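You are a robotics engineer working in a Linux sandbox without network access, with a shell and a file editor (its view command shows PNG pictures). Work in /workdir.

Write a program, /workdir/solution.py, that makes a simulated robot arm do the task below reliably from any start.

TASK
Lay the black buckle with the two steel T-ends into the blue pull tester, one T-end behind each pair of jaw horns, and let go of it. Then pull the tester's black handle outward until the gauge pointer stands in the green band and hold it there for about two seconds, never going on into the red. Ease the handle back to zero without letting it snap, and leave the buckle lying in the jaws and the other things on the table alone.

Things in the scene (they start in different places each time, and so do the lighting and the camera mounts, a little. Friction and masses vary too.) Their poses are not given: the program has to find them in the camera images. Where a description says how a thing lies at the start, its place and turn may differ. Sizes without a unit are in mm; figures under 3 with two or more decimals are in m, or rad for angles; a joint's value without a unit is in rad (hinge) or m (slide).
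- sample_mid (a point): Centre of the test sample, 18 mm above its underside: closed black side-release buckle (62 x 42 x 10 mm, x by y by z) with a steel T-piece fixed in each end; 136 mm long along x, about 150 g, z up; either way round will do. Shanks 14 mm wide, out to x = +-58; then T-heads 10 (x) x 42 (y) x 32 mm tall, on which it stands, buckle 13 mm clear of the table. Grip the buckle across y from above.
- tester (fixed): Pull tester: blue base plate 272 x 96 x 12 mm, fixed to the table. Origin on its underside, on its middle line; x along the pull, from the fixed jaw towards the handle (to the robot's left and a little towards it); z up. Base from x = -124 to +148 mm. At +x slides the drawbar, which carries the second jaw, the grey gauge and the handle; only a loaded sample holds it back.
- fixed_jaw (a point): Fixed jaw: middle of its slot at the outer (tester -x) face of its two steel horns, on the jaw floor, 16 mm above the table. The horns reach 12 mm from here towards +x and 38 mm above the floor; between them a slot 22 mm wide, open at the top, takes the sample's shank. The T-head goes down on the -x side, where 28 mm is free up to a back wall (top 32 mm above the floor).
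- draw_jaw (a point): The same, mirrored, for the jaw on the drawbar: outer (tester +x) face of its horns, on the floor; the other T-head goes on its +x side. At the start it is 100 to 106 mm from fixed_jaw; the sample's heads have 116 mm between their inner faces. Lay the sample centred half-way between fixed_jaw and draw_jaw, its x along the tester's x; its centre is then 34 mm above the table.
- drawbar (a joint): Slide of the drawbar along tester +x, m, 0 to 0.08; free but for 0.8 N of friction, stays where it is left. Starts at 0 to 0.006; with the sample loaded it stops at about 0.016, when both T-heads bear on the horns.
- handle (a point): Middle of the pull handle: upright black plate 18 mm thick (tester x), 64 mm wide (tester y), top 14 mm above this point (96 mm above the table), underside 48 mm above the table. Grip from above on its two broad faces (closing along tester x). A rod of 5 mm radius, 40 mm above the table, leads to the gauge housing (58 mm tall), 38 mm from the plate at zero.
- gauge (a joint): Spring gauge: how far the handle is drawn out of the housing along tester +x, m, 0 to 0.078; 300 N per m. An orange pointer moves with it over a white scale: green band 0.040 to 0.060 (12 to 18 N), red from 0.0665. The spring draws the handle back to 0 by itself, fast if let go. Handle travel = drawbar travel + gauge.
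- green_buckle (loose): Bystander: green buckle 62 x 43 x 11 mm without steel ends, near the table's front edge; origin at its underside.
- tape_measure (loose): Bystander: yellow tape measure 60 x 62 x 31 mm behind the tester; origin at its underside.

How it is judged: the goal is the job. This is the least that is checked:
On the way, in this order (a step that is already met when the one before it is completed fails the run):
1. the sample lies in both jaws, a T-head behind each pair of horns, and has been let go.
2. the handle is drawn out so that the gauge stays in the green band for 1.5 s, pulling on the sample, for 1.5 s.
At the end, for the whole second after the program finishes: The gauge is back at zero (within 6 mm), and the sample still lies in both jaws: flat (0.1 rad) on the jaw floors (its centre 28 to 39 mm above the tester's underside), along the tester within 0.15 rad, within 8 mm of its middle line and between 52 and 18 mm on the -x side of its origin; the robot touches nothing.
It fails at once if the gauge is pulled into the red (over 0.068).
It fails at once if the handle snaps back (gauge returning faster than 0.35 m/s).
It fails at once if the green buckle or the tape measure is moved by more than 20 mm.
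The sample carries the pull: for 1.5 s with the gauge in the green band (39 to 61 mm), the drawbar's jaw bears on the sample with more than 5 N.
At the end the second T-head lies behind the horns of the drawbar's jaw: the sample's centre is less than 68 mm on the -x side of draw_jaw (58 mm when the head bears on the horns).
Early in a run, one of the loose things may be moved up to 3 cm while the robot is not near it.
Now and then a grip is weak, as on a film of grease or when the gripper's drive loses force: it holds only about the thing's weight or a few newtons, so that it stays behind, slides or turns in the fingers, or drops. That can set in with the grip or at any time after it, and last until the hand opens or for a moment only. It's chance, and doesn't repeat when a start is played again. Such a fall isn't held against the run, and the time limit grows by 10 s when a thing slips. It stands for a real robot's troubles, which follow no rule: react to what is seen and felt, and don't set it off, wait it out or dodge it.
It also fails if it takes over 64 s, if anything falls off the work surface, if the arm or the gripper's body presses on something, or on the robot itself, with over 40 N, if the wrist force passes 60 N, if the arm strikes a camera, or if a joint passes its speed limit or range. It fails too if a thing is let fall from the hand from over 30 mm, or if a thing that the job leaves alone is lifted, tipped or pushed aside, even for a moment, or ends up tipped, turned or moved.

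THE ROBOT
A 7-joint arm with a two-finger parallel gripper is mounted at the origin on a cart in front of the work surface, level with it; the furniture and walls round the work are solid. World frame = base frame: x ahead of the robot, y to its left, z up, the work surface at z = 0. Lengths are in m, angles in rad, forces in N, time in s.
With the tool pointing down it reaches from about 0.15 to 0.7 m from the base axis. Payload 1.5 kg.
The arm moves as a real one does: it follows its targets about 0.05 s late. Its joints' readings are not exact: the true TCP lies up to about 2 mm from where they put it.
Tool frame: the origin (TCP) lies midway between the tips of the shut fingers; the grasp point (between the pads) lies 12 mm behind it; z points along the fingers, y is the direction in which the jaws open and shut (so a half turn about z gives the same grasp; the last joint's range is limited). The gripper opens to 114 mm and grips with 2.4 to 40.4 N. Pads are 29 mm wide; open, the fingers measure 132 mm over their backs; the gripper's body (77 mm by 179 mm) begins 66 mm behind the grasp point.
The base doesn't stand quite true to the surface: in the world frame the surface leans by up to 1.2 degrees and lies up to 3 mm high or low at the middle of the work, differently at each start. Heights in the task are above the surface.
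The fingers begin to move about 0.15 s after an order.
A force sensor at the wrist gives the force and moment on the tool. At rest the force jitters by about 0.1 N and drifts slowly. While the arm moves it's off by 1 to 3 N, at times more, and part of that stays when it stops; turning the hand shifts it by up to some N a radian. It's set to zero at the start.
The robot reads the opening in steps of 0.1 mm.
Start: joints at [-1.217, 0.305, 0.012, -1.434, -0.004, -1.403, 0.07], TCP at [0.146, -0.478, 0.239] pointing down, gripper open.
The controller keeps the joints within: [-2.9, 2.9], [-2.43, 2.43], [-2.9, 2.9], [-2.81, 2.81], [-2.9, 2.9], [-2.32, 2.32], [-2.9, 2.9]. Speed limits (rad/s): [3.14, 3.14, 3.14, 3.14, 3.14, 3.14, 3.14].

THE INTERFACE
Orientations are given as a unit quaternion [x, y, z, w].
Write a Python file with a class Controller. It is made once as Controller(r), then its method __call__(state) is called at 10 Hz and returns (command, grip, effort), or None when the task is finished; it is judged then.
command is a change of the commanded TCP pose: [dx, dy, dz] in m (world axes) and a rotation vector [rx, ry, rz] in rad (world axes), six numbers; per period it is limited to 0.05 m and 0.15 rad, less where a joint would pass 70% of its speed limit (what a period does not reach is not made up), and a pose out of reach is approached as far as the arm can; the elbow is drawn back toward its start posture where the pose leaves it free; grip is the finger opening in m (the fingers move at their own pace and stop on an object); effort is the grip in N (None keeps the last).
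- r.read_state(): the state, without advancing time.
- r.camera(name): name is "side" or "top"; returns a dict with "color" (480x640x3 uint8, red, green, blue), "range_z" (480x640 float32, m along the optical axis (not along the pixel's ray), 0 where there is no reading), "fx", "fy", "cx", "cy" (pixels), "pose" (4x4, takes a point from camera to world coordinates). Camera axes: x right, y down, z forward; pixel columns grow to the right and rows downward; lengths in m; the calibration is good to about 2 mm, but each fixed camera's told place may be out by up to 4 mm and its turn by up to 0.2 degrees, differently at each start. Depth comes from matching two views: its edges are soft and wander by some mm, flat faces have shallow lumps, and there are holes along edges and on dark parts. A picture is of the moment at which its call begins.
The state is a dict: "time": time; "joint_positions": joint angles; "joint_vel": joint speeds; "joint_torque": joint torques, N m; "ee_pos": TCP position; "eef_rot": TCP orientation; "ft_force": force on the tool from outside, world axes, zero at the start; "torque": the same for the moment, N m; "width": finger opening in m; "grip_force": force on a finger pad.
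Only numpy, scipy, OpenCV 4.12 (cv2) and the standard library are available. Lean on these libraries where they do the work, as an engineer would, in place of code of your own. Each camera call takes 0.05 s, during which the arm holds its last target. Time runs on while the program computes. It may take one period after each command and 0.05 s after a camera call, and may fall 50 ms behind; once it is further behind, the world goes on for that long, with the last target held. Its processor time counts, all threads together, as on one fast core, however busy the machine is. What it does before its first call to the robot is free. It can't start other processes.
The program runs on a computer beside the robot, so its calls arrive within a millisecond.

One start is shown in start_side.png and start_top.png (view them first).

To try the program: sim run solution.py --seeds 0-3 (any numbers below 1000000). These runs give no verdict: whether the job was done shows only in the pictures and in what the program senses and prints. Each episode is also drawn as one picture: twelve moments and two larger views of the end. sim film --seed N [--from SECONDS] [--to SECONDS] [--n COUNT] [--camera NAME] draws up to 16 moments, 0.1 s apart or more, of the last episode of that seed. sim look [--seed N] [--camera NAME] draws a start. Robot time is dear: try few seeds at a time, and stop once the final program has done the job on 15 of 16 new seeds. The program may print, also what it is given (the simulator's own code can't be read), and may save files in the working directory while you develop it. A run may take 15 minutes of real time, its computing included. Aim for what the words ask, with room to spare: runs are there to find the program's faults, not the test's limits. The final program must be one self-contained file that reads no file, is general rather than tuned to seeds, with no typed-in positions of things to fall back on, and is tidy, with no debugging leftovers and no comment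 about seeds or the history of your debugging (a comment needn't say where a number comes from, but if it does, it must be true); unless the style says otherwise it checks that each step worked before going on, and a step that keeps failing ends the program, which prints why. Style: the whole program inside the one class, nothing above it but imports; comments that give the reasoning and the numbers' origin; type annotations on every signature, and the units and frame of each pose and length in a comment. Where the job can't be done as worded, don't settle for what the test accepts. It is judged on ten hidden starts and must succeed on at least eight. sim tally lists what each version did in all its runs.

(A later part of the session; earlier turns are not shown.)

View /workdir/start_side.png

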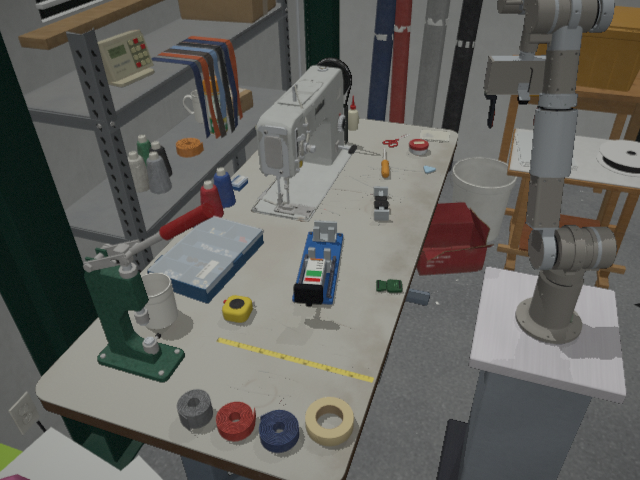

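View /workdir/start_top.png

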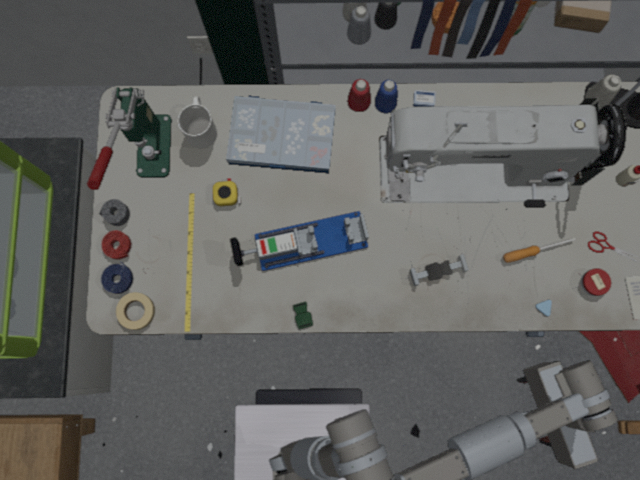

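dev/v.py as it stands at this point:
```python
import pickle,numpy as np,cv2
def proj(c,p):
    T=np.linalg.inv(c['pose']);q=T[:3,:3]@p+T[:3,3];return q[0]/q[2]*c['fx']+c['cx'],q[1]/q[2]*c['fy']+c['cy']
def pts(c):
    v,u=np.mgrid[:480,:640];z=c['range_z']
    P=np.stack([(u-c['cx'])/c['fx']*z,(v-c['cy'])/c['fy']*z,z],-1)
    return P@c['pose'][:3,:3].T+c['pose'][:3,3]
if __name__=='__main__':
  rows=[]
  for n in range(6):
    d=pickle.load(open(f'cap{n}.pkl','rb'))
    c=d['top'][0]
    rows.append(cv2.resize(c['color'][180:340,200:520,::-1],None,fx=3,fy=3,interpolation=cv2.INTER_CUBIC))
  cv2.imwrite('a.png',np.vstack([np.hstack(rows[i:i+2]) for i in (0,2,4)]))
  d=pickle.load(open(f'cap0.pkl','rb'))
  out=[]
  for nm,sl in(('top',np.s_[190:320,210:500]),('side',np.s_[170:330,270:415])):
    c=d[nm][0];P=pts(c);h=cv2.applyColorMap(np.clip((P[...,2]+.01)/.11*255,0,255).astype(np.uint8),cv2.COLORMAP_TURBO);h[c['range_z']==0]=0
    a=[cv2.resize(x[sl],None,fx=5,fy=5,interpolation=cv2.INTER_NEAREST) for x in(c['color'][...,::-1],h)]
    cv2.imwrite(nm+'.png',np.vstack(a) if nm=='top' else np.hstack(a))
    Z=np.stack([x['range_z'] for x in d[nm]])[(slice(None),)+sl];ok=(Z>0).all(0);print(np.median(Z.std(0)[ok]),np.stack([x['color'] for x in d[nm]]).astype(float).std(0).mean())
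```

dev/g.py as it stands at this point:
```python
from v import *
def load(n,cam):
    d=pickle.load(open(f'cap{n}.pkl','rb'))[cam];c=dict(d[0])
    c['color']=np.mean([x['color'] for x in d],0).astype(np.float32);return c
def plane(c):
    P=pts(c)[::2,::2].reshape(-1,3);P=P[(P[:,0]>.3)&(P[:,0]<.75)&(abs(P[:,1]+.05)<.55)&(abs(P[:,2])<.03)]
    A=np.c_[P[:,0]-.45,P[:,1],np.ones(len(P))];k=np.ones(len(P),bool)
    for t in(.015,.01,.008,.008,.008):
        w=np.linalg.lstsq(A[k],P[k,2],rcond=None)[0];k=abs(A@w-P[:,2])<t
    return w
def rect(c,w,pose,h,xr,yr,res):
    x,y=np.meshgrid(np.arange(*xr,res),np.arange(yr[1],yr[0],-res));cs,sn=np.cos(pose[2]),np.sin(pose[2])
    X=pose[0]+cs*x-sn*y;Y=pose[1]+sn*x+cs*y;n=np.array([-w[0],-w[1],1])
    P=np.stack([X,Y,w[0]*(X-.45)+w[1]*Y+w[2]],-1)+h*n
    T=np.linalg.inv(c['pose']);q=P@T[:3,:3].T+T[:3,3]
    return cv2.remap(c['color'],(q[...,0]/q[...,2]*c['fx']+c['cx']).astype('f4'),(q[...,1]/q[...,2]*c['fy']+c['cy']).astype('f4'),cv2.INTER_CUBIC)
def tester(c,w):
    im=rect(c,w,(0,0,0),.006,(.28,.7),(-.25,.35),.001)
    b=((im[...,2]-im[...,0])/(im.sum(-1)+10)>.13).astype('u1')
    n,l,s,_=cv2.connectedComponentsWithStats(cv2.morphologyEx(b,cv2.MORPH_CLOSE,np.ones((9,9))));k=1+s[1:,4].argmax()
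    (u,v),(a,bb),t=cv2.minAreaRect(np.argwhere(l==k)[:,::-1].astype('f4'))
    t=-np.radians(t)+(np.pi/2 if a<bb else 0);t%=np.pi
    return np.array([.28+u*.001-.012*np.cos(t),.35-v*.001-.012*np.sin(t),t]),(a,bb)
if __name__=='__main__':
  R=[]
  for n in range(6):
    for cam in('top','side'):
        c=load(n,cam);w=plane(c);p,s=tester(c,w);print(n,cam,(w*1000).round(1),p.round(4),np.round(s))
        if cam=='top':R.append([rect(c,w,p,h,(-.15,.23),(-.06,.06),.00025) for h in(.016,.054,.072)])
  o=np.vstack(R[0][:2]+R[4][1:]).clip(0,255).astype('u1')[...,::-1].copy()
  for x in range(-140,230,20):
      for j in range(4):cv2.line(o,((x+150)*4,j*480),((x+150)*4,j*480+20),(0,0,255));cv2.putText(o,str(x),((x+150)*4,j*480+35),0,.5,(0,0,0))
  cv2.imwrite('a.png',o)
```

```bash
cd /workdir/dev; cat > ex.py <<'E'
import numpy as np, pickle, cv2
from scipy.spatial.transform import Rotation as Ro
src=open('/workdir/dev/v.py').read().split('if __name__')[0]+open('/workdir/dev/g.py').read().split('if __name__')[0].replace('from v import *','')
exec(src)
class Controller:
    def __init__(s,r): s.r=r;s.g=s.run();s.log=[];s.im={};s.grip=.08;s.eff=30
    def __call__(s,st):
        s.st=st
        try:c=next(s.g)
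        except StopIteration:
            pickle.dump((s.log,s.im),open('/workdir/dev/ex.pkl','wb'));return None
        s.log.append(dict(st,cmd=s.p.copy()));return c,s.grip,s.eff
    def go(s,p,yaw,T,stop=None):
        p0=s.p.copy();R0=s.R;R1=Ro.from_euler('xz',[np.pi,yaw]);rv=(R1*R0.inv()).as_rotvec();n=int(T*10);a0=0
        for i in range(1,n+1):
            u=i/n;a=u*u*(3-2*u) if stop is None else u;d=(np.array(p)-p0)*(a-a0);s.p=s.p+d
            yield np.r_[d,rv*(a-a0)];a0=a
            if stop and stop():break
        s.R=R1
    def wait(s,T):
        for i in range(int(T*10)):yield np.zeros(6)
    def snap(s,k):s.im[k]=dict(top=s.r.camera('top'),side=s.r.camera('side'),st=s.r.read_state())
    def run(s):
        s.p=s.st['ee_pos'].copy();s.R=Ro.from_quat(s.st['eef_rot']);s.snap('start')
        c=dict(s.im['start']['top']);c['color']=c['color'].astype('f4');w=plane(s.im['start']['side']);tp,_=tester(c,w)
        im=rect(c,w,(0,0,0),.02,(.33,.66),(-.45,-.15),.001).max(-1)
        n,l,S,C=cv2.connectedComponentsWithStats((im<55).astype('u1'));k=1+S[1:,4].argmax();q=np.argwhere(l==k)*[-1,1]
        e=np.linalg.eigh(np.cov(q.T))[1][:,1];y=np.arctan2(e[0],e[1]);ty=tp[2]-np.pi;y=(y-ty+np.pi/2)%np.pi-np.pi/2+ty
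        x0,y0=.33+C[k,0]*.001,-.15-C[k,1]*.001;Z=lambda x,y:w[0]*(x-.45)+w[1]*y+w[2];z=Z(x0,y0);print(tp,x0,y0,y,z)
        yield from s.go([x0,y0,.1],y,2.5);yield from s.wait(.5);s.snap('above')
        yield from s.go([x0,y0,z+.02],y,1);yield from s.wait(.5);f=s.st['ft_force'][2]
        yield from s.go([x0,y0,z-.01],y,2.5,lambda:s.st['ft_force'][2]-f>3);print('touch',s.st['ee_pos'],s.p,s.st['ft_force'])
        yield from s.wait(.3)
        yield from s.go(s.p+[0,0,.008],y,.4);s.grip=0;yield from s.wait(1.2);s.snap('grip');zg=s.p[2]-z
        yield from s.go(s.p+[0,0,.08],y,1);yield from s.wait(.5);s.snap('lift')
        u=np.array([np.cos(tp[2]),np.sin(tp[2])]);P=tp[:2]-.0385*u;z=Z(*P)+zg
        yield from s.go([*P,z+.08],ty,2);yield from s.wait(.6);s.snap('h80')
        yield from s.go([*P,z+.062],ty,.6);yield from s.wait(.6);s.snap('h62');f=s.st['ft_force'][2]
        yield from s.go([*P,z+.01],ty,3,lambda:s.st['ft_force'][2]-f>3);print('touch',s.p[2]-z,s.st['ft_force']);yield from s.wait(.5);s.snap('down')
        s.grip=.07;yield from s.wait(.8);yield from s.go([*P,.15],ty,1);s.snap('up')
        H=tp[:2]+.192*u;s.grip=.05
        yield from s.go([*H,.15],ty+np.pi/2,2);yield from s.wait(.3);s.snap('overh')
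        yield from s.go([*H,Z(*H)+.07],ty+np.pi/2,1.2);yield from s.wait(.4);s.grip=0;yield from s.wait(1);s.snap('h0')
        yield from s.go([*(H+.06*u),Z(*H)+.07],ty+np.pi/2,2.5);yield from s.wait(1);s.snap('pull')
        yield from s.go([*(H+.012*u),Z(*H)+.07],ty+np.pi/2,2);yield from s.wait(.5);s.grip=.05;yield from s.wait(.8)
        yield from s.go(s.p+[0,0,.08],ty+np.pi/2,1);s.snap('end')
E
cd ..; sim run dev/ex.py --seeds 1; cd dev; python3 - <<'E'
from v import *
log,im=pickle.load(open('ex.pkl','rb'))
np.set_printoptions(precision=1,suppress=True,linewidth=200)
for l in log[20:]:print('%.1f'%l['time'],l['cmd']*1e3,(l['ee_pos']-l['cmd'])*1e3,l['ft_force'],l['torque']*100,'%.1f %.1f'%(l['width']*1e3,l['grip_force']))
E
```

```bash
cd /workdir/dev; python3 - <<'E'
from v import *
log,im=pickle.load(open('ex.pkl','rb'))
R=[]
for k in('grip','lift','h80','h62','down','up','pull','end'):
    r=[]
    for cam in('top','side'):
        c=im[k][cam];u,v=map(int,proj(c,im[k]['st']['ee_pos']))
        r.append(cv2.resize(c['color'][v-60:v+60,u-60:u+60,::-1],None,fx=4,fy=4,interpolation=cv2.INTER_CUBIC))
    R.append(np.hstack(r))
cv2.imwrite('a.png',np.vstack([np.hstack(R[i:i+2]) for i in(0,2,4,6)]))
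E
ls ../pics
```

View /workdir/dev/a.png

```text
seed 1: ran (33.67 s, 0.07 s of it while the program computed)
  peaks (forces smoothed over 0.04 s; joint_speed as a share of its limit): {'wrist_N': 14.28, 'joint_speed': 0.26}
  printed:
    [ 0.50437286 -0.03089362  2.12720032] 0.41484724329792616 -0.31884673748103187 -1.8978841639478399 0.001896639561713977
    touch [ 0.41355554 -0.31896266  0.00318402] [ 0.41484724 -0.31884674  0.00149664] [0.31412872 1.11792389 5.8956721 ]
    touch 0.01520000000000004 [0.42679499 0.20541146 1.63144446]
seed 1 drawn, picture: /workdir/pics/film_7_1.png
1 run
2.2 [ 396.5 -329.8  109.5] [-17.5  -6.9  10.2] [ 1.5  1.5 -0.5] [ 2.5 -4.2  1. ] 80.0 0.0
2.3 [ 404.2 -325.2  105.5] [-14.7  -5.1   8.8] [1.3 0.6 0.7] [ 2.  -5.3  0.2] 80.0 0.0
2.4 [ 410.  -321.7  102.5] [-11.4  -2.9   7.4] [0.4 0.6 0.6] [ 1.6 -6.5 -0.6] 80.0 0.0
2.5 [ 413.6 -319.6  100.6] [-7.6 -0.5  5.7] [ 0.3  0.3 -0.3] [ 3.5 -4.2 -1.3] 80.0 0.0
2.6 [ 414.8 -318.8  100. ] [-2.6  1.6  3.3] [ 1.1  1.5 -0.3] [  8.1 -10.3  -1. ] 80.0 0.0
2.7 [ 414.8 -318.8  100. ] [-0.7  1.4  1.5] [0.7 0.2 0.2] [ 2.9 -5.5 -0. ] 80.0 0.0
2.8 [ 414.8 -318.8  100. ] [-0.9  0.7  0.8] [0.2 0.3 0.2] [ 1.4 -4.4 -0.2] 80.0 0.0
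2.9 [ 414.8 -318.8  100. ] [-2.  -0.3  0.6] [ 0.3  0.6 -0.1] [ 1.6 -4.2 -0.5] 80.0 0.0
3.0 [ 414.8 -318.8  100. ] [-3.6 -2.1  0.4] [-0.6 -0.4 -0.2] [-7.8 -1.  -1.5] 80.0 0.0
3.1 [ 414.8 -318.8  100. ] [-2.8 -1.4  0.3] [ 0.4  0.3 -0.1] [ 1.9 -4.9  0.1] 80.0 0.0
3.2 [ 414.8 -318.8   97.8] [-2.1 -0.9  2.5] [ 0.5  0.2 -0. ] [ 0.8 -5.5 -1.3] 80.0 0.0
3.4 [ 414.8 -318.8   91.9] [-0.9 -0.7  7.8] [ 0.3  0.2 -0.1] [ 0.3 -5.9  0.1] 80.0 0.0
3.5 [ 414.8 -318.8   83.1] [ 1.4 -2.  13.6] [0.7 0.3 0.5] [ 0.2 -2.3  0.5] 80.0 0.0
3.6 [ 414.8 -318.8   72.5] [ 1.8 -2.1 16.4] [ 0.2  0.2 -0.4] [ 3.6 -6.2 -0.1] 80.0 0.0
3.7 [ 414.8 -318.8   60.9] [-1.  -0.1 17.4] [-0.7  0.8 -0.6] [ 5.7  4.4 -1.4] 80.0 0.0
3.8 [ 414.8 -318.8   49.4] [-1.  -0.2 17.3] [ 0.7  0.7 -0.1] [ 0.9 -5.2 -0.2] 80.0 0.0
3.9 [ 414.8 -318.8   38.8] [-1.2 -0.  16.1] [-0.   0.4 -0.8] [ 1.2 -3.6  0.1] 80.0 0.0
4.0 [ 414.8 -318.8   30. ] [-1.4  0.1 13.6] [-0.5  0.5 -1.2] [ 2.2 -3.8 -1.1] 80.0 0.0
4.1 [ 414.8 -318.8   24.1] [-1.4  0.1  9.8] [ 0.1  0.8 -0.2] [ 1.9 -5.4 -2.1] 80.0 0.0
4.2 [ 414.8 -318.8   21.9] [-1.5  0.1  4.8] [0.3 0.4 0.1] [ 3.6 -1.4  0.7] 80.0 0.0
4.3 [ 414.8 -318.8   21.9] [-1.5  0.1  0.9] [0.5 0.4 0. ] [ 3.6 -3.8 -0.8] 80.0 0.0
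4.4 [ 414.8 -318.8   21.9] [-1.4 -0.   0.1] [0.2 0.4 0.2] [ 1.  -4.4 -0.2] 80.0 0.0
4.5 [ 414.8 -318.8   21.9] [-1.4 -0.   0.1] [0.1 0.3 0. ] [ 0.9 -3.6  0.3] 80.0 0.0
4.6 [ 414.8 -318.8   21.9] [-1.4  0.   0.2] [ 0.4  0.3 -0. ] [ 1.7 -4.6  0.6] 80.0 0.0
4.7 [ 414.8 -318.8   21.9] [-1.4  0.   0.2] [ 0.2  0.1 -0.2] [ 2.2 -4.5 -0.1] 80.0 0.0
4.8 [ 414.8 -318.8   20.7] [-1.5  0.1  1.4] [0.2 0.3 0. ] [ 3.2 -3.7  0.7] 80.0 0.0
4.9 [ 414.8 -318.8   19.5] [-1.2 -0.1  2.2] [0.5 0.2 0.3] [ 0.4 -4.9 -1.4] 80.0 0.0
5.0 [ 414.8 -318.8   18.3] [-0.8 -0.4  2.4] [ 0.4 -0.1  0.2] [ 2. -6. -1.] 80.0 0.0
5.1 [ 414.8 -318.8   17.1] [-1.  -0.2  2.2] [ 0.1  0.3 -0. ] [ 1.3 -3.5  0.6] 80.0 0.0
5.2 [ 414.8 -318.8   15.9] [-1.1 -0.2  2.1] [0.3 0.2 0.3] [ 3.4 -3.5 -1.5] 80.0 0.0
5.3 [ 414.8 -318.8   14.7] [-1.2 -0.1  2.1] [0.5 0.3 0. ] [ 2.5 -4.6 -1.1] 80.0 0.0
5.4 [ 414.8 -318.8   13.5] [-1.2 -0.1  2. ] [ 0.2  0.2 -0.2] [ 0.7 -4.3  0.5] 80.0 0.0
5.5 [ 414.8 -318.8   12.3] [-1.2 -0.1  2. ] [0.3 0.1 0.1] [ 2.4 -3.9  0.6] 80.0 0.0
5.6 [ 414.8 -318.8   11.1] [-1.3 -0.1  2. ] [0.6 0.2 0.1] [ 1.9 -5.1  1. ] 80.0 0.0
5.7 [ 414.8 -318.8    9.9] [-1.3 -0.1  2. ] [ 0.3  0.4 -0. ] [ 0.1 -5.3  0.1] 80.0 0.0
5.8 [ 414.8 -318.8    8.7] [-1.3 -0.1  2. ] [0.2 0.3 0.1] [ 0.2 -4.8  0.9] 80.0 0.0
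5.9 [ 414.8 -318.8    7.5] [-1.3 -0.1  2. ] [0.2 0.1 0. ] [ 0.7 -5.9 -0. ] 80.0 0.0
6.0 [ 414.8 -318.8    6.3] [-1.3 -0.1  2. ] [-0.2  0.2 -0. ] [ 1.8 -3.9 -0.8] 80.0 0.0
6.1 [ 414.8 -318.8    5.1] [-1.3 -0.1  2. ] [ 0.5 -0.   0.4] [ 1.5 -3.8  1. ] 80.0 0.0
6.2 [ 414.8 -318.8    3.9] [-1.3 -0.1  2. ] [0.1 0.2 0.1] [ 2.9 -5.7  0.8] 80.0 0.0
6.3 [ 414.8 -318.8    2.7] [-1.3 -0.1  2. ] [0.1 0.3 0.1] [ 2.8 -4.2 -2.2] 80.0 0.0
6.4 [ 414.8 -318.8    1.5] [-1.3 -0.1  2. ] [-0.1  0.4 -0.1] [ 1.2 -4.8 -0.6] 80.0 0.0
6.5 [ 414.8 -318.8    1.5] [-1.3 -0.1  1.7] [0.3 1.1 5.9] [21.9 25.7 -2.5] 80.0 3.0
6.6 [ 414.8 -318.8    1.5] [-1.3 -0.1  1.7] [-0.3  1.3  7. ] [24.7 39.8 -3.4] 80.0 3.5
6.7 [ 414.8 -318.8    1.5] [-1.3 -0.1  1.7] [-0.1  1.2  6.8] [24.9 35.9 -3.2] 80.0 3.4
6.8 [ 414.8 -318.8    2.7] [-1.3 -0.1  0.4] [-0.   1.2  6.7] [25.1 36.4 -4.4] 80.0 3.3
6.9 [ 414.8 -318.8    5.5] [-1.3 -0.1 -2.3] [0.  1.2 6.5] [24.9 32.8 -3.1] 80.0 3.2
7.0 [ 414.8 -318.8    8.2] [-1.3 -0.  -5.1] [1.1 0.2 5. ] [0.8 3.8 0.3] 80.0 2.4
7.1 [ 414.8 -318.8    9.5] [-1.6  0.4 -6.1] [1.2 0.1 0.4] [ -0.8 -11.6  -0.7] 80.0 0.0
7.2 [ 414.8 -318.8    9.5] [-4.9  2.5 -4.6] [-0.6  1.1 -0.6] [ 6.1  0.8 -0.8] 80.0 0.0
7.3 [ 414.8 -318.8    9.5] [-3.1  1.1 -2.6] [ 0.5 -0.3 -0.2] [ 2.1 -6.9 -0.6] 80.0 0.0
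7.4 [ 414.8 -318.8    9.5] [-2.3  0.4 -1.5] [0.1 0.  0.2] [ 2.2 -5.4 -0.8] 77.5 0.0
7.5 [ 414.8 -318.8    9.5] [-1.9  0.3 -0.7] [0.2 0.2 0.2] [ 1.6 -5.3 -0.9] 67.7 0.0
7.6 [ 414.8 -318.8    9.5] [-1.5  0.1 -0.3] [-0.5  0.3  0.2] [ -0.9 -15.9   0.4] 56.6 0.9
7.7 [ 414.8 -318.8    9.5] [ 0.  -0.7  0.1] [ 1.1 -0.5 -0.2] [ -2.6 -12.    0.7] 45.4 0.1
7.8 [ 414.8 -318.8    9.5] [-0.9 -0.2  0.2] [ 0.6  0.3 -0. ] [ 0.2 -7.7  1. ] 42.4 30.0
7.9 [ 414.8 -318.8    9.5] [-0.9 -0.2  0.2] [ 0.6  0.2 -0.3] [ 0.6 -9.  -0.1] 42.4 30.0
8.0 [ 414.8 -318.8    9.5] [-0.9 -0.2  0.2] [ 0.7  0.2 -0.4] [ 1.3 -8.7  0.1] 42.4 30.0
8.1 [ 414.8 -318.8    9.5] [-1.1 -0.2  0.2] [ 0.4  0.3 -0.3] [-2.3 -8.7  0.2] 42.4 30.0
8.2 [ 414.8 -318.8    9.5] [-1.2 -0.2  0.2] [ 0.6  0.2 -0.3] [-3.1 -9.  -0.3] 42.4 30.0
8.3 [ 414.8 -318.8    9.5] [-1.3 -0.1  0.2] [ 0.4  0.2 -0.4] [-1.5 -7.8 -0.5] 42.4 30.0
8.4 [ 414.8 -318.8   11.7] [-1.3 -0.1 -2. ] [ 0.5  0.1 -0.3] [-3.7 -7.7 -0.3] 42.4 30.0
8.6 [ 414.8 -318.8   17.8] [-2.   0.5 -7.4] [ 0.6  0.3 -2. ] [ 2.3 -4.9 -0.1] 42.4 30.0
8.7 [ 414.8 -318.8   26.8] [ -3.4   1.6 -12.4] [-0.4  0.3 -2.2] [ 5.3 -0.  -0.7] 42.4 30.0
8.8 [ 414.8 -318.8   37.7] [ -2.3   0.7 -15.3] [ 0.7  0.  -1.7] [ 0.7 -6.6 -0. ] 42.4 30.0
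8.9 [ 414.8 -318.8   49.5] [ -1.8   0.3 -16.6] [ 0.2 -0.2 -1.7] [ 2.1 -5.1 -0.3] 42.4 30.0
9.0 [ 414.8 -318.8   61.3] [ -1.7   0.3 -16.8] [-0.2 -0.2 -1.9] [ 4.  -3.5  0.3] 42.4 30.0
9.1 [ 414.8 -318.8   72.2] [ -1.5   0.1 -15.6] [ 0.1 -0.1 -1.8] [ 0.7 -4.5  1.1] 42.4 30.0
9.2 [ 414.8 -318.8   81.2] [ -1.3  -0.  -13.2] [ 0.7  0.4 -1.5] [ 3.4 -5.4 -2.1] 42.4 30.0
9.3 [ 414.8 -318.8   87.3] [-1.2 -0.1 -9.4] [ 0.4  0.5 -1.4] [ 1.9 -6.1 -1.1] 42.4 30.0
9.4 [ 414.8 -318.8   89.5] [-1.3 -0.2 -4.2] [ 0.  -0.5 -1.5] [ 2.4 -6.5 -1.3] 42.4 30.0
9.5 [ 414.8 -318.8   89.5] [-1.3 -0.3 -0.2] [ 0.4  0.  -1.4] [ 1.5 -5.6  0.3] 42.4 30.0
9.6 [ 414.8 -318.8   89.5] [-1.6 -0.1  0.5] [ 0.4  0.5 -1.3] [ 2.1 -3.3  1.2] 42.4 30.0
9.7 [ 414.8 -318.8   89.5] [-1.3  0.   0.4] [ 0.7  0.2 -1.6] [ 1.9 -4.3 -0.6] 42.4 30.0
9.8 [ 414.8 -318.8   89.5] [-1.1  0.2  0.4] [ 0.3  0.2 -1.3] [ 0.7 -4.4  0.2] 42.4 30.0
9.9 [ 414.8 -318.8   89.5] [-1.1  0.2  0.4] [ 0.3  0.2 -1.4] [ 1.7 -5.4 -1.9] 42.4 30.0
10.0 [ 415.6 -317.    89.5] [-2.  -1.7  0.4] [ 0.1  0.3 -1.6] [ 4.2 -4.2 -1. ] 42.4 30.0
10.2 [ 417.9 -311.7   89.4] [-4.2 -7.   0.5] [ 0.3  0.3 -1.2] [ 2.6 -3.4 -0.6] 42.4 30.0
10.3 [ 421.5 -303.3   89.4] [ -5.6 -13.7   1.3] [ 0.4 -1.4 -0.8] [-4.5 -2.6 -2.2] 42.4 30.0
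10.4 [ 426.3 -292.3   89.3] [ -5.8 -18.1   1.3] [ 0.8 -0.5 -1.3] [-2.  -4.4  0.3] 42.4 30.0
10.5 [ 432.  -279.    89.2] [ -8.1 -20.2   1. ] [ 1.1 -0.7 -1.6] [-2.  -4.8  0.1] 42.4 30.0
10.6 [ 438.6 -263.7   89.1] [-11.1 -21.5   0.8] [-0.3  0.5 -2.2] [4.4 3.2 0.6] 42.4 30.0
10.7 [ 445.8 -246.9   88.9] [-11.4 -23.9   0.7] [-0.3 -0.8 -1.3] [-0.6 -4.4 -0.8] 42.4 30.0
10.8 [ 453.5 -229.    88.8] [-12.3 -25.3   0.7] [-0.7  1.3 -1.4] [ 1.9 -2.3 -0.8] 42.4 30.0
10.9 [ 461.6 -210.3   88.6] [-12.7 -26.5   0.6] [-0.2 -0.  -1. ] [ 2.2 -3.9  0.8] 42.4 30.0
11.0 [ 469.8 -191.2   88.5] [-12.9 -27.2   0.6] [ 1.  -0.2 -0.6] [ 1.  -4.8  0.3] 42.4 30.0
11.1 [ 478.  -172.1   88.3] [-13.  -27.3   0.6] [-1.1  0.3  0.2] [ 2.1 -4.4 -0.2] 42.4 30.0
11.2 [ 486.  -153.4   88.2] [-12.7 -27.    0.5] [-0.2 -0.1 -1.2] [ 0.9 -7.  -0.8] 42.4 30.0
11.3 [ 493.8 -135.5   88. ] [-12.4 -26.    0.6] [ 1.1  1.2 -1.3] [ 1.8 -7.2  0.6] 42.4 30.0
11.4 [ 501.  -118.7   87.9] [-13.1 -24.1   0.8] [ 0.9  0.7 -1.1] [ 3.2 -6.2  0.2] 42.4 30.0
11.5 [ 507.5 -103.5   87.8] [-12.2 -21.7   1.6] [ 1.2 -0.1 -2.6] [ 3.1 -7.4 -0.1] 42.4 30.0
11.6 [513.3 -90.1  87.6] [-10.2 -18.1   1.8] [ 0.   0.2 -1.3] [ 3.4 -6.2 -0.5] 42.4 30.0
11.7 [518.  -79.1  87.6] [ -8.6 -14.9   1.3] [ 0.1 -0.2 -2. ] [ 4.8 -6.   1.7] 42.4 30.0
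11.8 [521.6 -70.7  87.5] [ -7.1 -12.1   0.8] [ 0.6  0.5 -1.5] [ 5.9 -5.3 -0.6] 42.4 30.0
11.9 [523.9 -65.4  87.4] [-5.2 -8.2  0.5] [-0.   0.7 -0.8] [ 5.2 -5.8  0.7] 42.4 30.0
12.0 [524.7 -63.6  87.4] [-3.  -3.7  0.3] [ 1.  -0.7 -1.1] [ 4.2 -6.6  1.1] 42.4 30.0
12.1 [524.7 -63.6  87.4] [-1.2  0.5  0.2] [ 1.2  1.1 -2. ] [ 7.  -6.6  1.6] 42.4 30.0
12.2 [524.7 -63.6  87.4] [-1.   0.7  0.2] [ 0.5  0.5 -1.5] [ 4.4 -5.3  1.2] 42.4 30.0
12.3 [524.7 -63.6  87.4] [-1.4 -0.4  0.2] [ 0.6  0.5 -1.5] [ 1.6 -5.   0.6] 42.4 30.0
12.4 [524.7 -63.6  87.4] [-1.5 -1.2  0.2] [ 0.5  0.1 -1.5] [ 2.7 -6.  -0.1] 42.4 30.0
12.5 [524.7 -63.6  87.4] [-1.7 -1.9  0.3] [ 0.4  0.3 -1.3] [ 1.3 -4.6  0.4] 42.4 30.0
12.6 [524.7 -63.6  87.4] [-1.7 -2.1  0.3] [ 0.6  0.3 -1. ] [ 1.6 -4.2 -0.8] 42.4 30.0
12.7 [524.7 -63.6  86.1] [-1.6 -1.   1.6] [ 0.6  0.7 -0.9] [ 4.4 -4.2 -2.1] 42.4 30.0
12.9 [524.7 -63.6  82.8] [-1.1 -0.   4.4] [ 0.8  0.4 -1.5] [ 1.5 -5.  -0.6] 42.4 30.0
13.0 [524.7 -63.6  78.4] [-0.  -0.1  7. ] [ 1.   0.3 -0.9] [ 3.  -5.6  0.6] 42.4 30.0
13.1 [524.7 -63.6  74.1] [ 1.5 -0.1  8.2] [ 0.8  0.7 -1.1] [ 1.3 -6.9 -1.1] 42.4 30.0
13.2 [524.7 -63.6  70.8] [ 0.8 -0.   6.7] [ 0.7  1.1 -0.9] [ 1.1 -5.6  0.2] 42.4 30.0
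13.3 [524.7 -63.6  69.4] [-0.5 -0.   3.5] [ 1.1  0.8 -1.5] [ 2.6 -3.   1. ] 42.4 30.0
13.4 [524.7 -63.6  69.4] [-1. -0.  1.] [ 0.5  0.6 -1.4] [ 2.3 -3.3  2. ] 42.4 30.0
13.5 [524.7 -63.6  69.4] [-1.1 -0.1  0.3] [ 0.5  0.3 -1.2] [ 2.4 -4.4  0.6] 42.4 30.0
13.6 [524.7 -63.6  69.4] [-1.4 -0.1  0.2] [ 0.6  0.3 -1.3] [ 2.  -4.9  1.4] 42.4 30.0
13.7 [524.7 -63.6  69.4] [-1.8 -0.  -0. ] [ 0.8  0.3 -1.4] [ 3.8 -3.1  0.6] 42.4 30.0
13.8 [524.7 -63.6  69.4] [-2.2 -0.  -0.2] [ 0.8  0.4 -1.5] [ 1.  -5.  -1.1] 42.4 30.0
13.9 [524.7 -63.6  69.4] [-2.5  0.  -0.5] [ 0.9  0.4 -1.5] [ 2.4 -4.8  1.6] 42.4 30.0
14.0 [524.7 -63.6  67.7] [-2.9  0.   1. ] [ 0.7  0.5 -1.5] [ 3.7 -5.3  0.1] 42.4 30.0
14.2 [524.7 -63.6  66. ] [-1.8 -0.1  2.5] [ 1.1  0.4 -0.9] [ 3.2 -8.1  0.8] 42.4 30.0
14.3 [524.7 -63.6  64.2] [-1.2 -0.1  2.8] [ 0.5  0.3 -1.1] [ 1.8 -5.5  0.6] 42.4 30.0
14.4 [524.7 -63.6  62.5] [-0.6 -0.1  3.2] [ 0.2  0.3 -1.3] [ 4.  -2.9 -0.3] 42.4 30.0
14.5 [524.7 -63.6  60.8] [ 0.1 -0.2  3.6] [ 0.2  0.8 -1.7] [ 2.3 -3.6 -0.1] 42.4 30.0
14.6 [524.7 -63.6  59. ] [ 0.7 -0.2  3.9] [ 0.7  0.7 -1.4] [ 1.4 -6.5  1.7] 42.4 30.0
14.7 [524.7 -63.6  57.3] [ 0.  -0.1  3.5] [ 0.9  0.5 -1.5] [ 1.5 -3.1  0.3] 42.4 30.0
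14.8 [524.7 -63.6  55.6] [-0.5 -0.1  3.2] [ 0.9  0.3 -1.7] [ 3.3 -4.5  0.6] 42.4 30.0
14.9 [524.7 -63.6  53.8] [-0.8 -0.1  3. ] [ 0.7  0.3 -1.2] [ 3.  -4.8  1.8] 42.4 30.0
15.0 [524.7 -63.6  52.1] [-1.  -0.1  2.9] [ 0.7  0.2 -1.3] [ 2.1 -5.6  0.6] 42.4 30.0
15.1 [524.7 -63.6  50.4] [-1.1 -0.1  2.8] [ 0.8  0.2 -1.3] [ 1.4 -4.5  1.2] 42.4 30.0
15.2 [524.7 -63.6  48.6] [-1.2 -0.1  2.8] [ 0.6  0.2 -1.6] [ 2.3 -4.9  1.1] 42.4 30.0
15.3 [524.7 -63.6  46.9] [-1.2 -0.1  2.8] [ 0.5  0.7 -1.7] [ 1.5 -4.7  0.7] 42.4 30.0
15.4 [524.7 -63.6  45.2] [-1.2 -0.1  2.8] [ 1.1 -0.1 -1.5] [ 4.3 -6.8  1.3] 42.4 30.0
15.5 [524.7 -63.6  43.4] [-1.3 -0.1  2.8] [ 0.7  0.  -1.2] [ 2.2 -5.4  0.2] 42.4 30.0
15.6 [524.7 -63.6  41.7] [-1.3 -0.1  2.8] [ 0.4  0.3 -1.6] [ 3.1 -2.4  0.2] 42.4 30.0
15.7 [524.7 -63.6  40. ] [-1.3 -0.1  2.8] [ 0.4  0.5 -1.6] [ 3.5 -4.   2.3] 42.4 30.0
15.8 [524.7 -63.6  38.2] [-1.3 -0.1  2.8] [ 0.6  0.5 -2. ] [ 1.1 -4.8 -0.3] 42.4 30.0
15.9 [524.7 -63.6  36.5] [-1.3 -0.1  2.8] [ 0.4  0.1 -1.5] [ 3.3 -5.2  0.2] 42.4 30.0
16.0 [524.7 -63.6  34.8] [-1.3 -0.1  2.8] [ 0.5  0.1 -1.3] [ 3.3 -5.6 -0.1] 42.4 30.0
16.1 [524.7 -63.6  33. ] [-1.3 -0.1  2.8] [ 0.3 -0.1 -1.7] [-0.  -6.3 -0. ] 42.4 30.0
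16.2 [524.7 -63.6  31.3] [-1.3 -0.1  2.8] [ 0.3  0.6 -1.3] [ 0.6 -4.9 -0.1] 42.4 30.0
16.3 [524.7 -63.6  29.6] [-1.3 -0.1  2.8] [ 0.7  0.8 -1.5] [ 3.5 -4.7 -0.3] 42.4 30.0
16.4 [524.7 -63.6  27.8] [-1.3 -0.1  2.8] [ 0.6  0.2 -1.2] [ 2.2 -4.5 -0.6] 42.4 30.0
16.5 [524.7 -63.6  26.1] [-1.3 -0.1  2.8] [ 0.4  0.4 -1.7] [ 2.7 -4.2  0.7] 42.4 30.0
16.6 [524.7 -63.6  24.4] [-1.3 -0.1  2.8] [ 0.6  0.5 -1.5] [ 3.9 -6.4  0.4] 42.4 30.0
16.7 [524.7 -63.6  22.6] [-1.3 -0.1  2.8] [ 0.4  0.3 -1.2] [ 2.5 -3.9  0.6] 42.4 30.0
16.8 [524.7 -63.6  22.6] [-1.2 -0.1  1.4] [0.4 0.2 1.6] [21.8  7.4  1.7] 42.4 30.0
16.9 [524.7 -63.6  22.6] [-1.1 -0.1  1.2] [-0.3  0.4  3.2] [32.2 20.   2.8] 42.4 30.0
17.0 [524.7 -63.6  22.6] [-0.9 -0.1  1.2] [-0.   0.3  3.2] [31.  15.6  4.1] 42.4 30.0
17.1 [524.7 -63.6  22.6] [-0.9 -0.1  1.1] [0.  0.2 4.2] [36.8 16.   4.4] 42.4 30.0
17.2 [524.7 -63.6  22.6] [-0.9 -0.2  1. ] [0.2 0.4 5.1] [38.5 16.4  4.3] 42.4 30.0
17.3 [524.7 -63.6  22.6] [-0.9 -0.2  0.8] [0.2 0.4 5.9] [39.1 10.3  2.4] 42.4 30.0
17.5 [524.7 -63.6  22.6] [-0.9 -0.2  0.8] [0.5 0.3 5.4] [36.9  7.9  3.1] 42.4 30.0
17.6 [524.7 -63.6  22.6] [-0.9 -0.3  0.1] [ 0.6  0.3 -0.3] [ 0.6 -6.8  0.6] 44.9 0.0
17.7 [524.7 -63.6  22.6] [-1.3 -0.2 -0.5] [ 0.7  0.3 -0.1] [ 0.4 -5.4  0.1] 54.7 0.0
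17.8 [524.7 -63.6  22.6] [-1.4 -0.1 -0.6] [0.6 0.5 0. ] [ 0.9 -6.4  1. ] 65.7 0.0
17.9 [524.7 -63.6  22.6] [-1.7 -0.1 -0.6] [0.7 0.5 0.1] [ 3.2 -6.7 -0.4] 69.5 0.0
18.0 [524.7 -63.6  22.6] [-1.9 -0.  -0.6] [0.6 0.5 0. ] [ 1.1 -3.7  1.6] 70.0 0.0
18.1 [524.7 -63.6  22.6] [-2.1 -0.  -0.5] [0.7 0.6 0.1] [ 2.4 -5.3  2.5] 70.0 0.0
18.2 [524.7 -63.6  26.2] [-2.2 -0.  -4.1] [0.7 0.4 0.1] [ 2.9 -7.8  1.3] 70.0 0.0
18.3 [524.7 -63.6  35.9] [ -3.1   0.1 -13.6] [ 1.   0.6 -0.1] [ 1.7 -6.2  0.7] 70.0 0.0
18.4 [524.7 -63.6  50.1] [ -4.8   0.3 -22.8] [ 0.3  0.1 -0.3] [2.6 2.8 0. ] 70.0 0.0
18.5 [524.7 -63.6  67.5] [ -2.6  -0.  -26.9] [0.6 0.3 0.6] [ 3.1 -7.   0.7] 70.0 0.0
18.6 [524.7 -63.6  86.3] [ -1.9  -0.1 -29.1] [-0.2  0.1 -0.1] [ 3.3 -6.   0.9] 70.0 0.0
18.7 [524.7 -63.6 105.2] [ -1.9  -0.1 -29.6] [ 1.  -0.7 -0. ] [ 1.4 -7.1  0.5] 70.0 0.0
18.8 [524.7 -63.6 122.5] [ -2.2  -0.2 -27.8] [-0.4  1.2  0.6] [ 3.  -4.7  2.5] 70.0 0.0
18.9 [524.7 -63.6 136.8] [ -2.2  -0.3 -23.7] [0.6 0.2 1. ] [ 0.4 -7.3  0.5] 70.0 0.0
19.0 [524.7 -63.6 146.4] [ -2.   -0.4 -17.5] [0.7 1.3 0.1] [ 2. -7. -0.] 70.0 0.0
19.1 [524.7 -63.6 150. ] [-1.9 -0.5 -8.9] [ 0.4 -0.2 -0.2] [ 3.5 -7.7  1.7] 70.0 0.0
19.2 [523.8 -62.2 150. ] [-0.5 -1.4 -1.9] [ 0.3 -0.1  0.3] [ 1.3 -6.9  1.4] 70.0 0.0
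19.4 [521.3 -58.1 150. ] [ 1.9 -5.   0.2] [ 0.7 -0.5 -0.2] [-1.4 -4.8  2.2] 70.0 0.0
19.5 [517.3 -51.7 150. ] [ 6.6 -9.3  1.3] [ 0.7 -0.4 -0. ] [ 1.3 -5.4  0.8] 67.5 0.0
19.6 [512.  -43.2 150. ] [  7.9 -12.9   1.3] [ 0.9  0.3 -0.2] [ 2.2 -7.4  0.3] 57.7 0.0
19.7 [505.7 -33.  150. ] [  8.1 -15.6   1.2] [-0.5 -0.8  0.5] [ 0.5 -4.8  1.3] 51.0 0.0
19.8 [498.4 -21.3 150. ] [  9.9 -17.8   1.3] [ 2.  -1.5  0.2] [ 0.9 -8.5 -0.6] 50.1 0.0
19.9 [490.4  -8.4 150. ] [ 11.  -19.6   1.4] [ 1.2  0.3 -0.1] [ 2.5 -6.4 -1.2] 50.0 0.0
20.0 [481.9   5.3 150. ] [ 11.8 -20.9   1.5] [-0.1  0.2  0.2] [ 1.8 -5.6  0.3] 50.0 0.0
20.1 [472.9  19.6 150. ] [ 12.5 -21.8   1.5] [-0.6  0.6  0.6] [ 3.3 -5.4  0.4] 50.0 0.0
20.2 [463.8  34.3 150. ] [ 12.9 -22.3   1.6] [0.7 1.  1.2] [ 2.3 -7.2 -0.9] 50.0 0.0
20.3 [454.7  48.9 150. ] [ 13.  -22.3   1.7] [ 1.   1.7 -0. ] [ 0.7 -6.8 -0.6] 50.0 0.0
20.4 [445.8  63.2 150. ] [ 12.8 -21.8   1.7] [ 1.3 -0.   0.2] [ 3.  -5.8 -0. ] 50.0 0.0
20.5 [437.3  77.  150. ] [ 12.4 -20.6   1.8] [ 1.3 -0.1 -0.9] [ 1.8 -7.1 -0.7] 50.0 0.0
20.6 [429.3  89.9 150. ] [ 11.5 -18.4   1.8] [ 0.3 -0.3 -0. ] [ 1.7 -7.  -0.2] 50.0 0.0
20.7 [422.  101.6 150. ] [ 10.4 -16.1   1.9] [0.2 0.7 0.4] [ 2.2 -6.9  2.2] 50.0 0.0
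20.8 [415.6 111.8 150. ] [  9.1 -14.3   1.9] [ 0.9  1.1 -0.1] [ 4.7 -7.3  0.3] 50.0 0.0
20.9 [410.4 120.3 150. ] [  7.6 -11.9   1.9] [-0.6 -0.8 -0.1] [ 3.8 -5.8 -1.2] 50.0 0.0
21.0 [406.4 126.7 150. ] [ 5.8 -9.2  1.9] [0.5 0.8 0.1] [ 5.9 -6.3  0.8] 50.0 0.0
21.1 [403.9 130.7 150. ] [ 3.7 -5.8  2. ] [-0.   0.4  0.4] [ 4.5 -5.8  1.2] 50.0 0.0
21.2 [403.  132.1 150. ] [ 1.3 -1.4  1.8] [ 0.5  1.  -0.8] [ 5.8 -6.1  0.8] 50.0 0.0
21.3 [403.  132.1 150. ] [-0.7  1.3  1.4] [ 0.6  1.4 -0.4] [ 6.5 -5.   2.5] 50.0 0.0
21.4 [403.  132.1 150. ] [-1.2  1.   1.3] [ 0.5  0.7 -0. ] [ 5.4 -5.4  0.1] 50.0 0.0
21.5 [403.  132.1 150. ] [-1.6  0.   1.3] [0.6 0.9 0.1] [ 4.5 -3.7  1.6] 50.0 0.0
21.6 [403.  132.1 148.4] [-2.1 -0.4  2.8] [0.5 0.8 0.4] [ 2.9 -5.6  0.1] 50.0 0.0
21.8 [403.  132.1 144.1] [-2.1 -0.5  5.6] [1.  0.8 0.1] [ 5.1 -6.1  1.5] 50.0 0.0
21.9 [403.  132.1 137.6] [-0.3  0.2  9.9] [0.8 0.4 0.5] [ 4.8 -7.6  1.4] 50.0 0.0
22.0 [403.  132.1 129.5] [ 1.2  1.  12.8] [ 0.4  0.4 -0.2] [ 4.4 -6.9  1.1] 50.0 0.0
22.1 [403.  132.1 120.2] [-0.1  0.5 14. ] [1.3 0.9 0.2] [ 4.9 -4.5  0.9] 50.0 0.0
22.2 [403.  132.1 110.5] [-1.   0.2 14.5] [ 0.8  1.4 -0.4] [ 4.4 -7.2  2.7] 50.0 0.0
22.3 [403.  132.1 100.7] [-1.3  0.3 14.5] [1.4 0.7 0.3] [ 3.9 -5.5  0.7] 50.0 0.0
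22.4 [403.  132.1  91.4] [-1.3  0.1 13.8] [0.5 0.3 0.1] [ 4.4 -6.2  1.6] 50.0 0.0
22.5 [403.  132.1  83.3] [-1.4  0.  12.4] [1.1 0.7 0.4] [ 4.9 -6.1  1. ] 50.0 0.0
22.6 [403.  132.1  76.8] [-1.4 -0.  10.2] [1.2 1.5 0.3] [ 4.7 -4.9  2.6] 50.0 0.0
22.7 [403.  132.1  72.5] [-1.4 -0.1  7.3] [0.9 0.4 0.3] [ 3.9 -5.5  1. ] 50.0 0.0
22.8 [403.  132.1  70.9] [-1.4 -0.3  3.6] [0.9 0.8 0.6] [ 4.9 -4.5  1.4] 50.0 0.0
22.9 [403.  132.1  70.9] [-1.4 -0.3  0.8] [0.5 1.  0.3] [ 4.3 -4.3  0.7] 50.0 0.0
23.0 [403.  132.1  70.9] [-1.4 -0.3  0.1] [0.7 1.  0.3] [ 3.4 -5.   2. ] 50.0 0.0
23.1 [403.  132.1  70.9] [-1.9 -0.4 -0.1] [0.5 1.3 0.2] [ 5.1 -6.1  0.4] 50.0 0.0
23.2 [403.  132.1  70.9] [-2.4 -0.6 -0.3] [0.8 0.9 0.1] [ 4.8 -4.7  1.9] 50.0 0.0
23.3 [403.  132.1  70.9] [-2.8 -0.8 -0.6] [0.6 1.  0.2] [ 4.4 -5.1  0.8] 50.0 0.0
23.4 [403.  132.1  70.9] [-2.7 -0.7 -0.6] [0.5 0.7 0.2] [ 3.2 -6.6  0.4] 50.0 0.0
23.5 [403.  132.1  70.9] [-2.1 -0.4 -0.2] [0.8 0.8 0.1] [ 4.  -6.4  0.5] 47.5 0.0
23.6 [403.  132.1  70.9] [-1.7 -0.3 -0. ] [0.6 1.  0.1] [ 6.2 -5.7 -0.2] 37.7 0.0
23.7 [403.  132.1  70.9] [-1.2 -0.9  0.1] [ 1.1 -0.1  0.1] [ -9.  -14.3   0.7] 26.6 0.3
23.8 [403.  132.1  70.9] [ 0.1 -2.7  0.1] [ 1.4 -0.1 -0.2] [30.3  5.3 23.7] 18.1 30.0
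23.9 [403.  132.1  70.9] [-0.8 -1.3  0.1] [0.7 0.3 0.1] [23.9 -1.3 11. ] 18.1 29.9
24.0 [403.  132.1  70.9] [-1.4 -0.4  0.2] [ 0.8  0.2 -0.3] [25.9 -1.7  6.2] 18.1 29.9
24.1 [403.  132.1  70.9] [-1.3 -0.5  0.2] [ 0.7 -0.1 -0.5] [25.5 -1.6  6.5] 18.1 29.9
24.2 [403.  132.1  70.9] [-1.4 -0.3  0.2] [ 0.5 -0.2 -0.2] [25.4 -0.8  5.2] 18.1 29.9
24.3 [402.8 132.4  70.9] [-1.4 -0.5  0.2] [ 0.5 -0.2 -0.2] [24.5 -1.1  3.8] 18.1 29.9
24.5 [402.4 133.1  70.9] [-1.  -1.   0.2] [ 0.5 -0.4 -0.6] [27.3  1.2  1.2] 18.1 29.9
24.6 [401.7 134.2  70.9] [-0.6 -1.7  0.2] [ 0.5 -0.5 -0.8] [25.2 -1.   0.1] 18.1 29.9
24.7 [400.8 135.6  70.9] [-0.3 -2.2  0.2] [ 0.5 -0.3 -1. ] [26.   1.1  0.5] 18.1 29.9
24.8 [399.7 137.4  70.9] [ 0.  -2.7  0.2] [ 0.5 -0.6 -1.2] [22.2  5.6  0.7] 18.1 29.9
24.9 [398.4 139.5  70.9] [ 0.4 -3.3  0.2] [-0.7 -1.5 -0.6] [15.3 14.7  0.1] 18.1 29.9
25.0 [396.9 141.9  70.9] [ 0.8 -4.   0.2] [-1.4 -2.  -0.9] [11.2 33.1  0.5] 18.1 29.9
25.1 [395.3 144.5  70.9] [ 1.8 -5.5  0.2] [-1.5 -1.7  1.6] [12.4 38.5 -0.3] 18.1 30.0
25.2 [393.6 147.2  70.9] [ 2.  -5.9  0.1] [-1.8 -2.2  4.9] [ 3.7 45.9  1.9] 18.1 30.0
25.3 [391.8 150.1  70.9] [ 2.1 -6.   0.2] [-1.3 -3.3  4.4] [-16.   39.8  -0.1] 18.1 30.0
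25.4 [390.  153.1  70.9] [ 2.4 -6.6  0.2] [-1.3 -3.7  3.2] [-19.5  34.7   2.6] 18.1 30.1
25.5 [388.1 156.1  70.9] [ 2.8 -7.2  0.2] [-0.3 -4.7  2.9] [-26.7  27.    1.9] 18.1 30.2
25.6 [386.2 159.1  70.9] [ 3.1 -7.8  0.2] [ 0.1 -5.3  2.7] [-37.   17.9   0.6] 18.1 30.3
25.7 [384.3 162.2  70.9] [ 3.5 -8.4  0.3] [ 1.  -6.2  2.1] [-46.5   9.7   0.2] 18.1 30.3
25.8 [382.4 165.2  70.9] [ 3.9 -9.   0.3] [ 1.  -6.3  2. ] [-54.    3.    1.9] 18.2 30.4
25.9 [380.6 168.   70.9] [ 4.2 -9.5  0.3] [ 2.2 -7.   1.9] [-65.5  -5.2   0.7] 18.2 30.4
26.0 [378.9 170.8  70.9] [  4.5 -10.    0.3] [ 2.4 -7.8  1.5] [-74.  -11.6   0.4] 18.2 30.5
26.1 [377.3 173.3  70.9] [  4.7 -10.4   0.3] [ 3.3 -8.6  1.6] [-87.1 -21.3   0.3] 18.2 30.5
26.2 [375.9 175.7  70.9] [  4.9 -10.7   0.3] [ 3.4 -8.9  1. ] [-96.1 -26.3   1.7] 18.2 30.6
26.3 [374.6 177.8  70.9] [  5.  -11.    0.3] [ 4.2 -9.9  1. ] [-108.6  -34.8   -0.4] 18.2 30.6
26.4 [373.5 179.6  70.9] [  5.1 -11.1   0.3] [ 4.  -9.9  0.7] [-115.2  -38.1    1.2] 18.2 30.6
26.5 [372.5 181.1  70.9] [  5.1 -11.2   0.3] [  4.5 -10.2   0.5] [-126.5  -46.3    2.5] 18.3 30.6
26.6 [371.9 182.2  70.9] [  5.  -11.1   0.4] [  4.7 -10.7   0.4] [-130.1  -49.5    0.6] 18.3 30.7
26.7 [371.4 182.9  70.9] [  4.9 -10.8   0.4] [  4.9 -11.1   0.7] [-133.8  -54.3    2.8] 18.3 30.7
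26.8 [371.3 183.1  70.9] [  4.6 -10.3   0.4] [  5.1 -11.3   0.4] [-135.1  -55.7    2.6] 18.3 30.7
26.9 [371.3 183.1  70.9] [  4.4 -10.    0.4] [  5.3 -11.1  -0.3] [-136.7  -58.5    5.8] 18.3 30.7
27.0 [371.3 183.1  70.9] [ 4.3 -9.9  0.4] [  5.6 -11.   -1.1] [-135.3  -60.5    5.9] 18.3 30.7
27.1 [371.3 183.1  70.9] [ 4.3 -9.9  0.4] [  6.  -10.8  -1.8] [-131.2  -65.9    8.4] 18.3 30.7
27.2 [371.3 183.1  70.9] [ 4.2 -9.8  0.5] [  6.3 -10.8  -2.4] [-130.9  -66.8   10.1] 18.3 30.7
27.3 [371.3 183.1  70.9] [ 4.2 -9.8  0.5] [  6.6 -10.6  -3.1] [-129.2  -69.8   10.4] 18.3 30.7
27.4 [371.3 183.1  70.9] [ 4.2 -9.7  0.5] [  6.7 -10.4  -3.7] [-127.8  -72.8    9.1] 18.3 30.7
27.5 [371.3 183.1  70.9] [ 4.1 -9.7  0.5] [  6.9 -10.3  -4.3] [-125.4  -77.1   11. ] 18.3 30.7
27.6 [371.3 183.1  70.9] [ 4.1 -9.6  0.5] [  7.2 -10.2  -4.8] [-123.4  -79.1   11.6] 18.3 30.7
27.7 [371.3 183.1  70.9] [ 4.1 -9.6  0.5] [  7.4 -10.2  -5.3] [-122.6  -81.2   10.5] 18.3 30.7
27.8 [371.3 183.1  70.9] [ 4.1 -9.5  0.5] [  7.4 -10.   -5.7] [-124.8  -79.9   11.5] 18.3 30.7
27.9 [371.5 182.8  70.9] [ 3.9 -9.2  0.6] [  7.4 -10.   -6.2] [-124.5  -78.3   10.8] 18.3 30.7
28.1 [372.  182.   70.9] [ 3.3 -8.3  0.6] [ 7.5 -9.7 -6.3] [-119.2  -77.1   12.3] 18.3 30.7
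28.2 [372.8 180.6  70.9] [ 2.7 -7.3  0.6] [ 7.4 -9.4 -6.6] [-118.2  -74.2    9.8] 18.3 30.7
28.3 [373.9 178.9  70.9] [ 1.9 -6.1  0.5] [ 7.4 -9.6 -5.5] [-117.   -70.4    7.6] 18.3 30.7
28.4 [375.2 176.7  70.9] [ 1.1 -4.7  0.5] [ 7.2 -9.1 -3.8] [-112.2  -68.1    4.2] 18.3 30.6
28.5 [376.8 174.3  70.9] [ 0.4 -3.7  0.5] [ 7.2 -8.6 -3.3] [-108.4  -62.2    2.9] 18.2 30.6
28.6 [378.4 171.6  70.9] [-0.1 -2.7  0.5] [ 6.5 -8.2 -3.3] [-102.2  -56.4    1.4] 18.2 30.5
28.7 [380.2 168.7  70.9] [-0.7 -1.9  0.4] [ 6.  -7.5 -3.5] [-91.4 -50.4   2.1] 18.2 30.5
28.8 [382.1 165.8  70.9] [-1.2 -1.   0.4] [ 5.9 -6.7 -2.9] [-83.9 -43.1   0. ] 18.2 30.4
28.9 [384.  162.7  70.9] [-1.6 -0.3  0.4] [ 5.3 -5.9 -2.8] [-73.2 -37.9  -0.3] 18.2 30.4
29.0 [385.9 159.7  70.9] [-2.   0.4  0.4] [ 4.9 -5.1 -2.9] [-63.7 -30.5  -1.3] 18.2 30.3
29.1 [387.7 156.7  70.9] [-2.4  1.   0.4] [ 4.5 -4.7 -3. ] [-54.4 -27.7   0.2] 18.2 30.2
29.2 [389.5 153.8  70.9] [-2.7  1.5  0.4] [ 3.6 -3.8 -2.8] [-42.7 -20.5   1.3] 18.2 30.2
29.3 [391.2 151.1  70.9] [-3.   1.9  0.3] [ 3.1 -3.2 -2.7] [-34.9 -15.7  -0. ] 18.1 30.1
29.4 [392.7 148.7  70.9] [-3.2  2.3  0.3] [ 3.1 -2.1 -2.6] [-24.6 -14.1   0.6] 18.1 30.0
29.5 [394.  146.6  70.9] [-3.5  2.8  0.3] [ 2.4 -2.  -2.7] [-25.7 -16.3   0.8] 18.1 29.9
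29.6 [395.1 144.8  70.9] [-3.5  2.8  0.3] [ 2.3 -1.8 -2.5] [-23.2 -15.2  -0.7] 18.1 29.9
29.7 [395.9 143.5  70.9] [-3.2  2.4  0.3] [ 1.5 -1.5 -1.9] [-22.5  -8.8   0.6] 18.1 29.8
29.8 [396.4 142.6  70.9] [-2.9  1.8  0.3] [ 0.  -1.5 -1.1] [-22.8  -3.4  -0. ] 18.1 29.8
29.9 [396.6 142.3  70.9] [-2.5  1.2  0.3] [ 0.1 -1.4 -0.6] [-25.1   1.1   0.6] 18.0 29.8
30.0 [396.6 142.3  70.9] [-2.1  0.7  0.2] [-0.1 -1.2 -0.3] [-31.2   3.2   3.1] 18.0 29.7
30.1 [396.6 142.3  70.9] [-2.   0.5  0.2] [-0.3 -1.4  0.1] [-31.8   7.4   1. ] 18.0 29.7
30.2 [396.6 142.3  70.9] [-2.   0.5  0.2] [-0.6 -1.3  0.1] [-34.1   8.5   1.2] 18.0 29.7
30.3 [396.6 142.3  70.9] [-2.   0.4  0.2] [-0.5 -1.3  0.2] [-31.2   9.1   1.9] 18.0 29.7
30.4 [396.6 142.3  70.9] [-1.9  0.4  0.2] [-0.5 -1.3  0.4] [-32.5   8.9   0.7] 18.0 29.7
30.5 [396.6 142.3  70.9] [-1.8  0.2  0.2] [-0.4 -1.2  0.4] [-28.5  12.2   1.1] 18.0 29.7
30.6 [396.6 142.3  70.9] [-1.7  0.1  0.2] [-0.5 -1.3  0.3] [-27.2  17.5   0.5] 18.0 29.8
30.7 [396.6 142.3  70.9] [-0.6  0.7  0.3] [ 1.1  0.  -0.4] [-24.   -6.    0.2] 20.5 0.8
30.8 [396.6 142.3  70.9] [-0.8  4.3  0.4] [-0.1  0.5  0. ] [ 0.5 -7.1 -1.8] 30.3 0.0
30.9 [396.6 142.3  70.9] [-0.4  4.6  0.6] [0.5 0.6 0.1] [ 3.3 -8.4  1.3] 41.4 0.0
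31.0 [396.6 142.3  70.9] [-0.3  2.8  0.6] [0.9 0.5 0.1] [ 0.1 -5.7  0.2] 48.8 0.0
31.1 [396.6 142.3  70.9] [-0.4  2.1  0.7] [ 0.7  0.7 -0.1] [ 2.6 -3.9  0.3] 49.9 0.0
31.2 [396.6 142.3  70.9] [-0.7  2.1  0.7] [0.3 1.3 0. ] [ 9.1 -3.1  0.8] 50.0 0.0
31.3 [396.6 142.3  73.1] [-0.5  1.3 -1.5] [0.7 0.6 0.3] [ 3.6 -5.9  0.8] 50.0 0.0
31.4 [396.6 142.3  79.2] [-1.2  0.5 -7.6] [0.7 0.9 0.7] [ 5.8 -5.4  2.3] 50.0 0.0
31.5 [396.6 142.3  88.2] [ -3.3  -0.7 -14.3] [ 0.2  0.9 -0.3] [2.3 0.9 1.5] 50.0 0.0
31.6 [396.6 142.3  99.1] [ -2.4  -0.6 -17. ] [ 0.9  0.9 -0.4] [ 5.1 -7.9  0.6] 50.0 0.0
31.7 [396.6 142.3 110.9] [ -1.9  -0.7 -17.9] [ 0.6  0.5 -1. ] [ 2.3 -3.8  2.2] 50.0 0.0
31.8 [396.6 142.3 122.7] [ -1.4  -0.7 -17.7] [0.7 0.1 0.2] [ 4.1 -4.8  1.3] 50.0 0.0
31.9 [396.6 142.3 133.6] [ -1.3  -0.8 -16.5] [0.7 1.  0.3] [ 5.1 -5.8  0.1] 50.0 0.0
32.0 [396.6 142.3 142.6] [ -1.2  -0.9 -14. ] [ 0.4  0.9 -0.3] [ 3.  -7.3  1.8] 50.0 0.0
32.1 [396.6 142.3 148.7] [ -1.   -1.1 -10. ] [ 0.5  0.8 -1.1] [ 3.1 -5.2  1.3] 50.0 0.0
32.2 [396.6 142.3 150.9] [-0.9 -1.2 -4.6] [ 0.8  0.3 -0.2] [ 3.8 -7.2  0.7] 50.0 0.0
```

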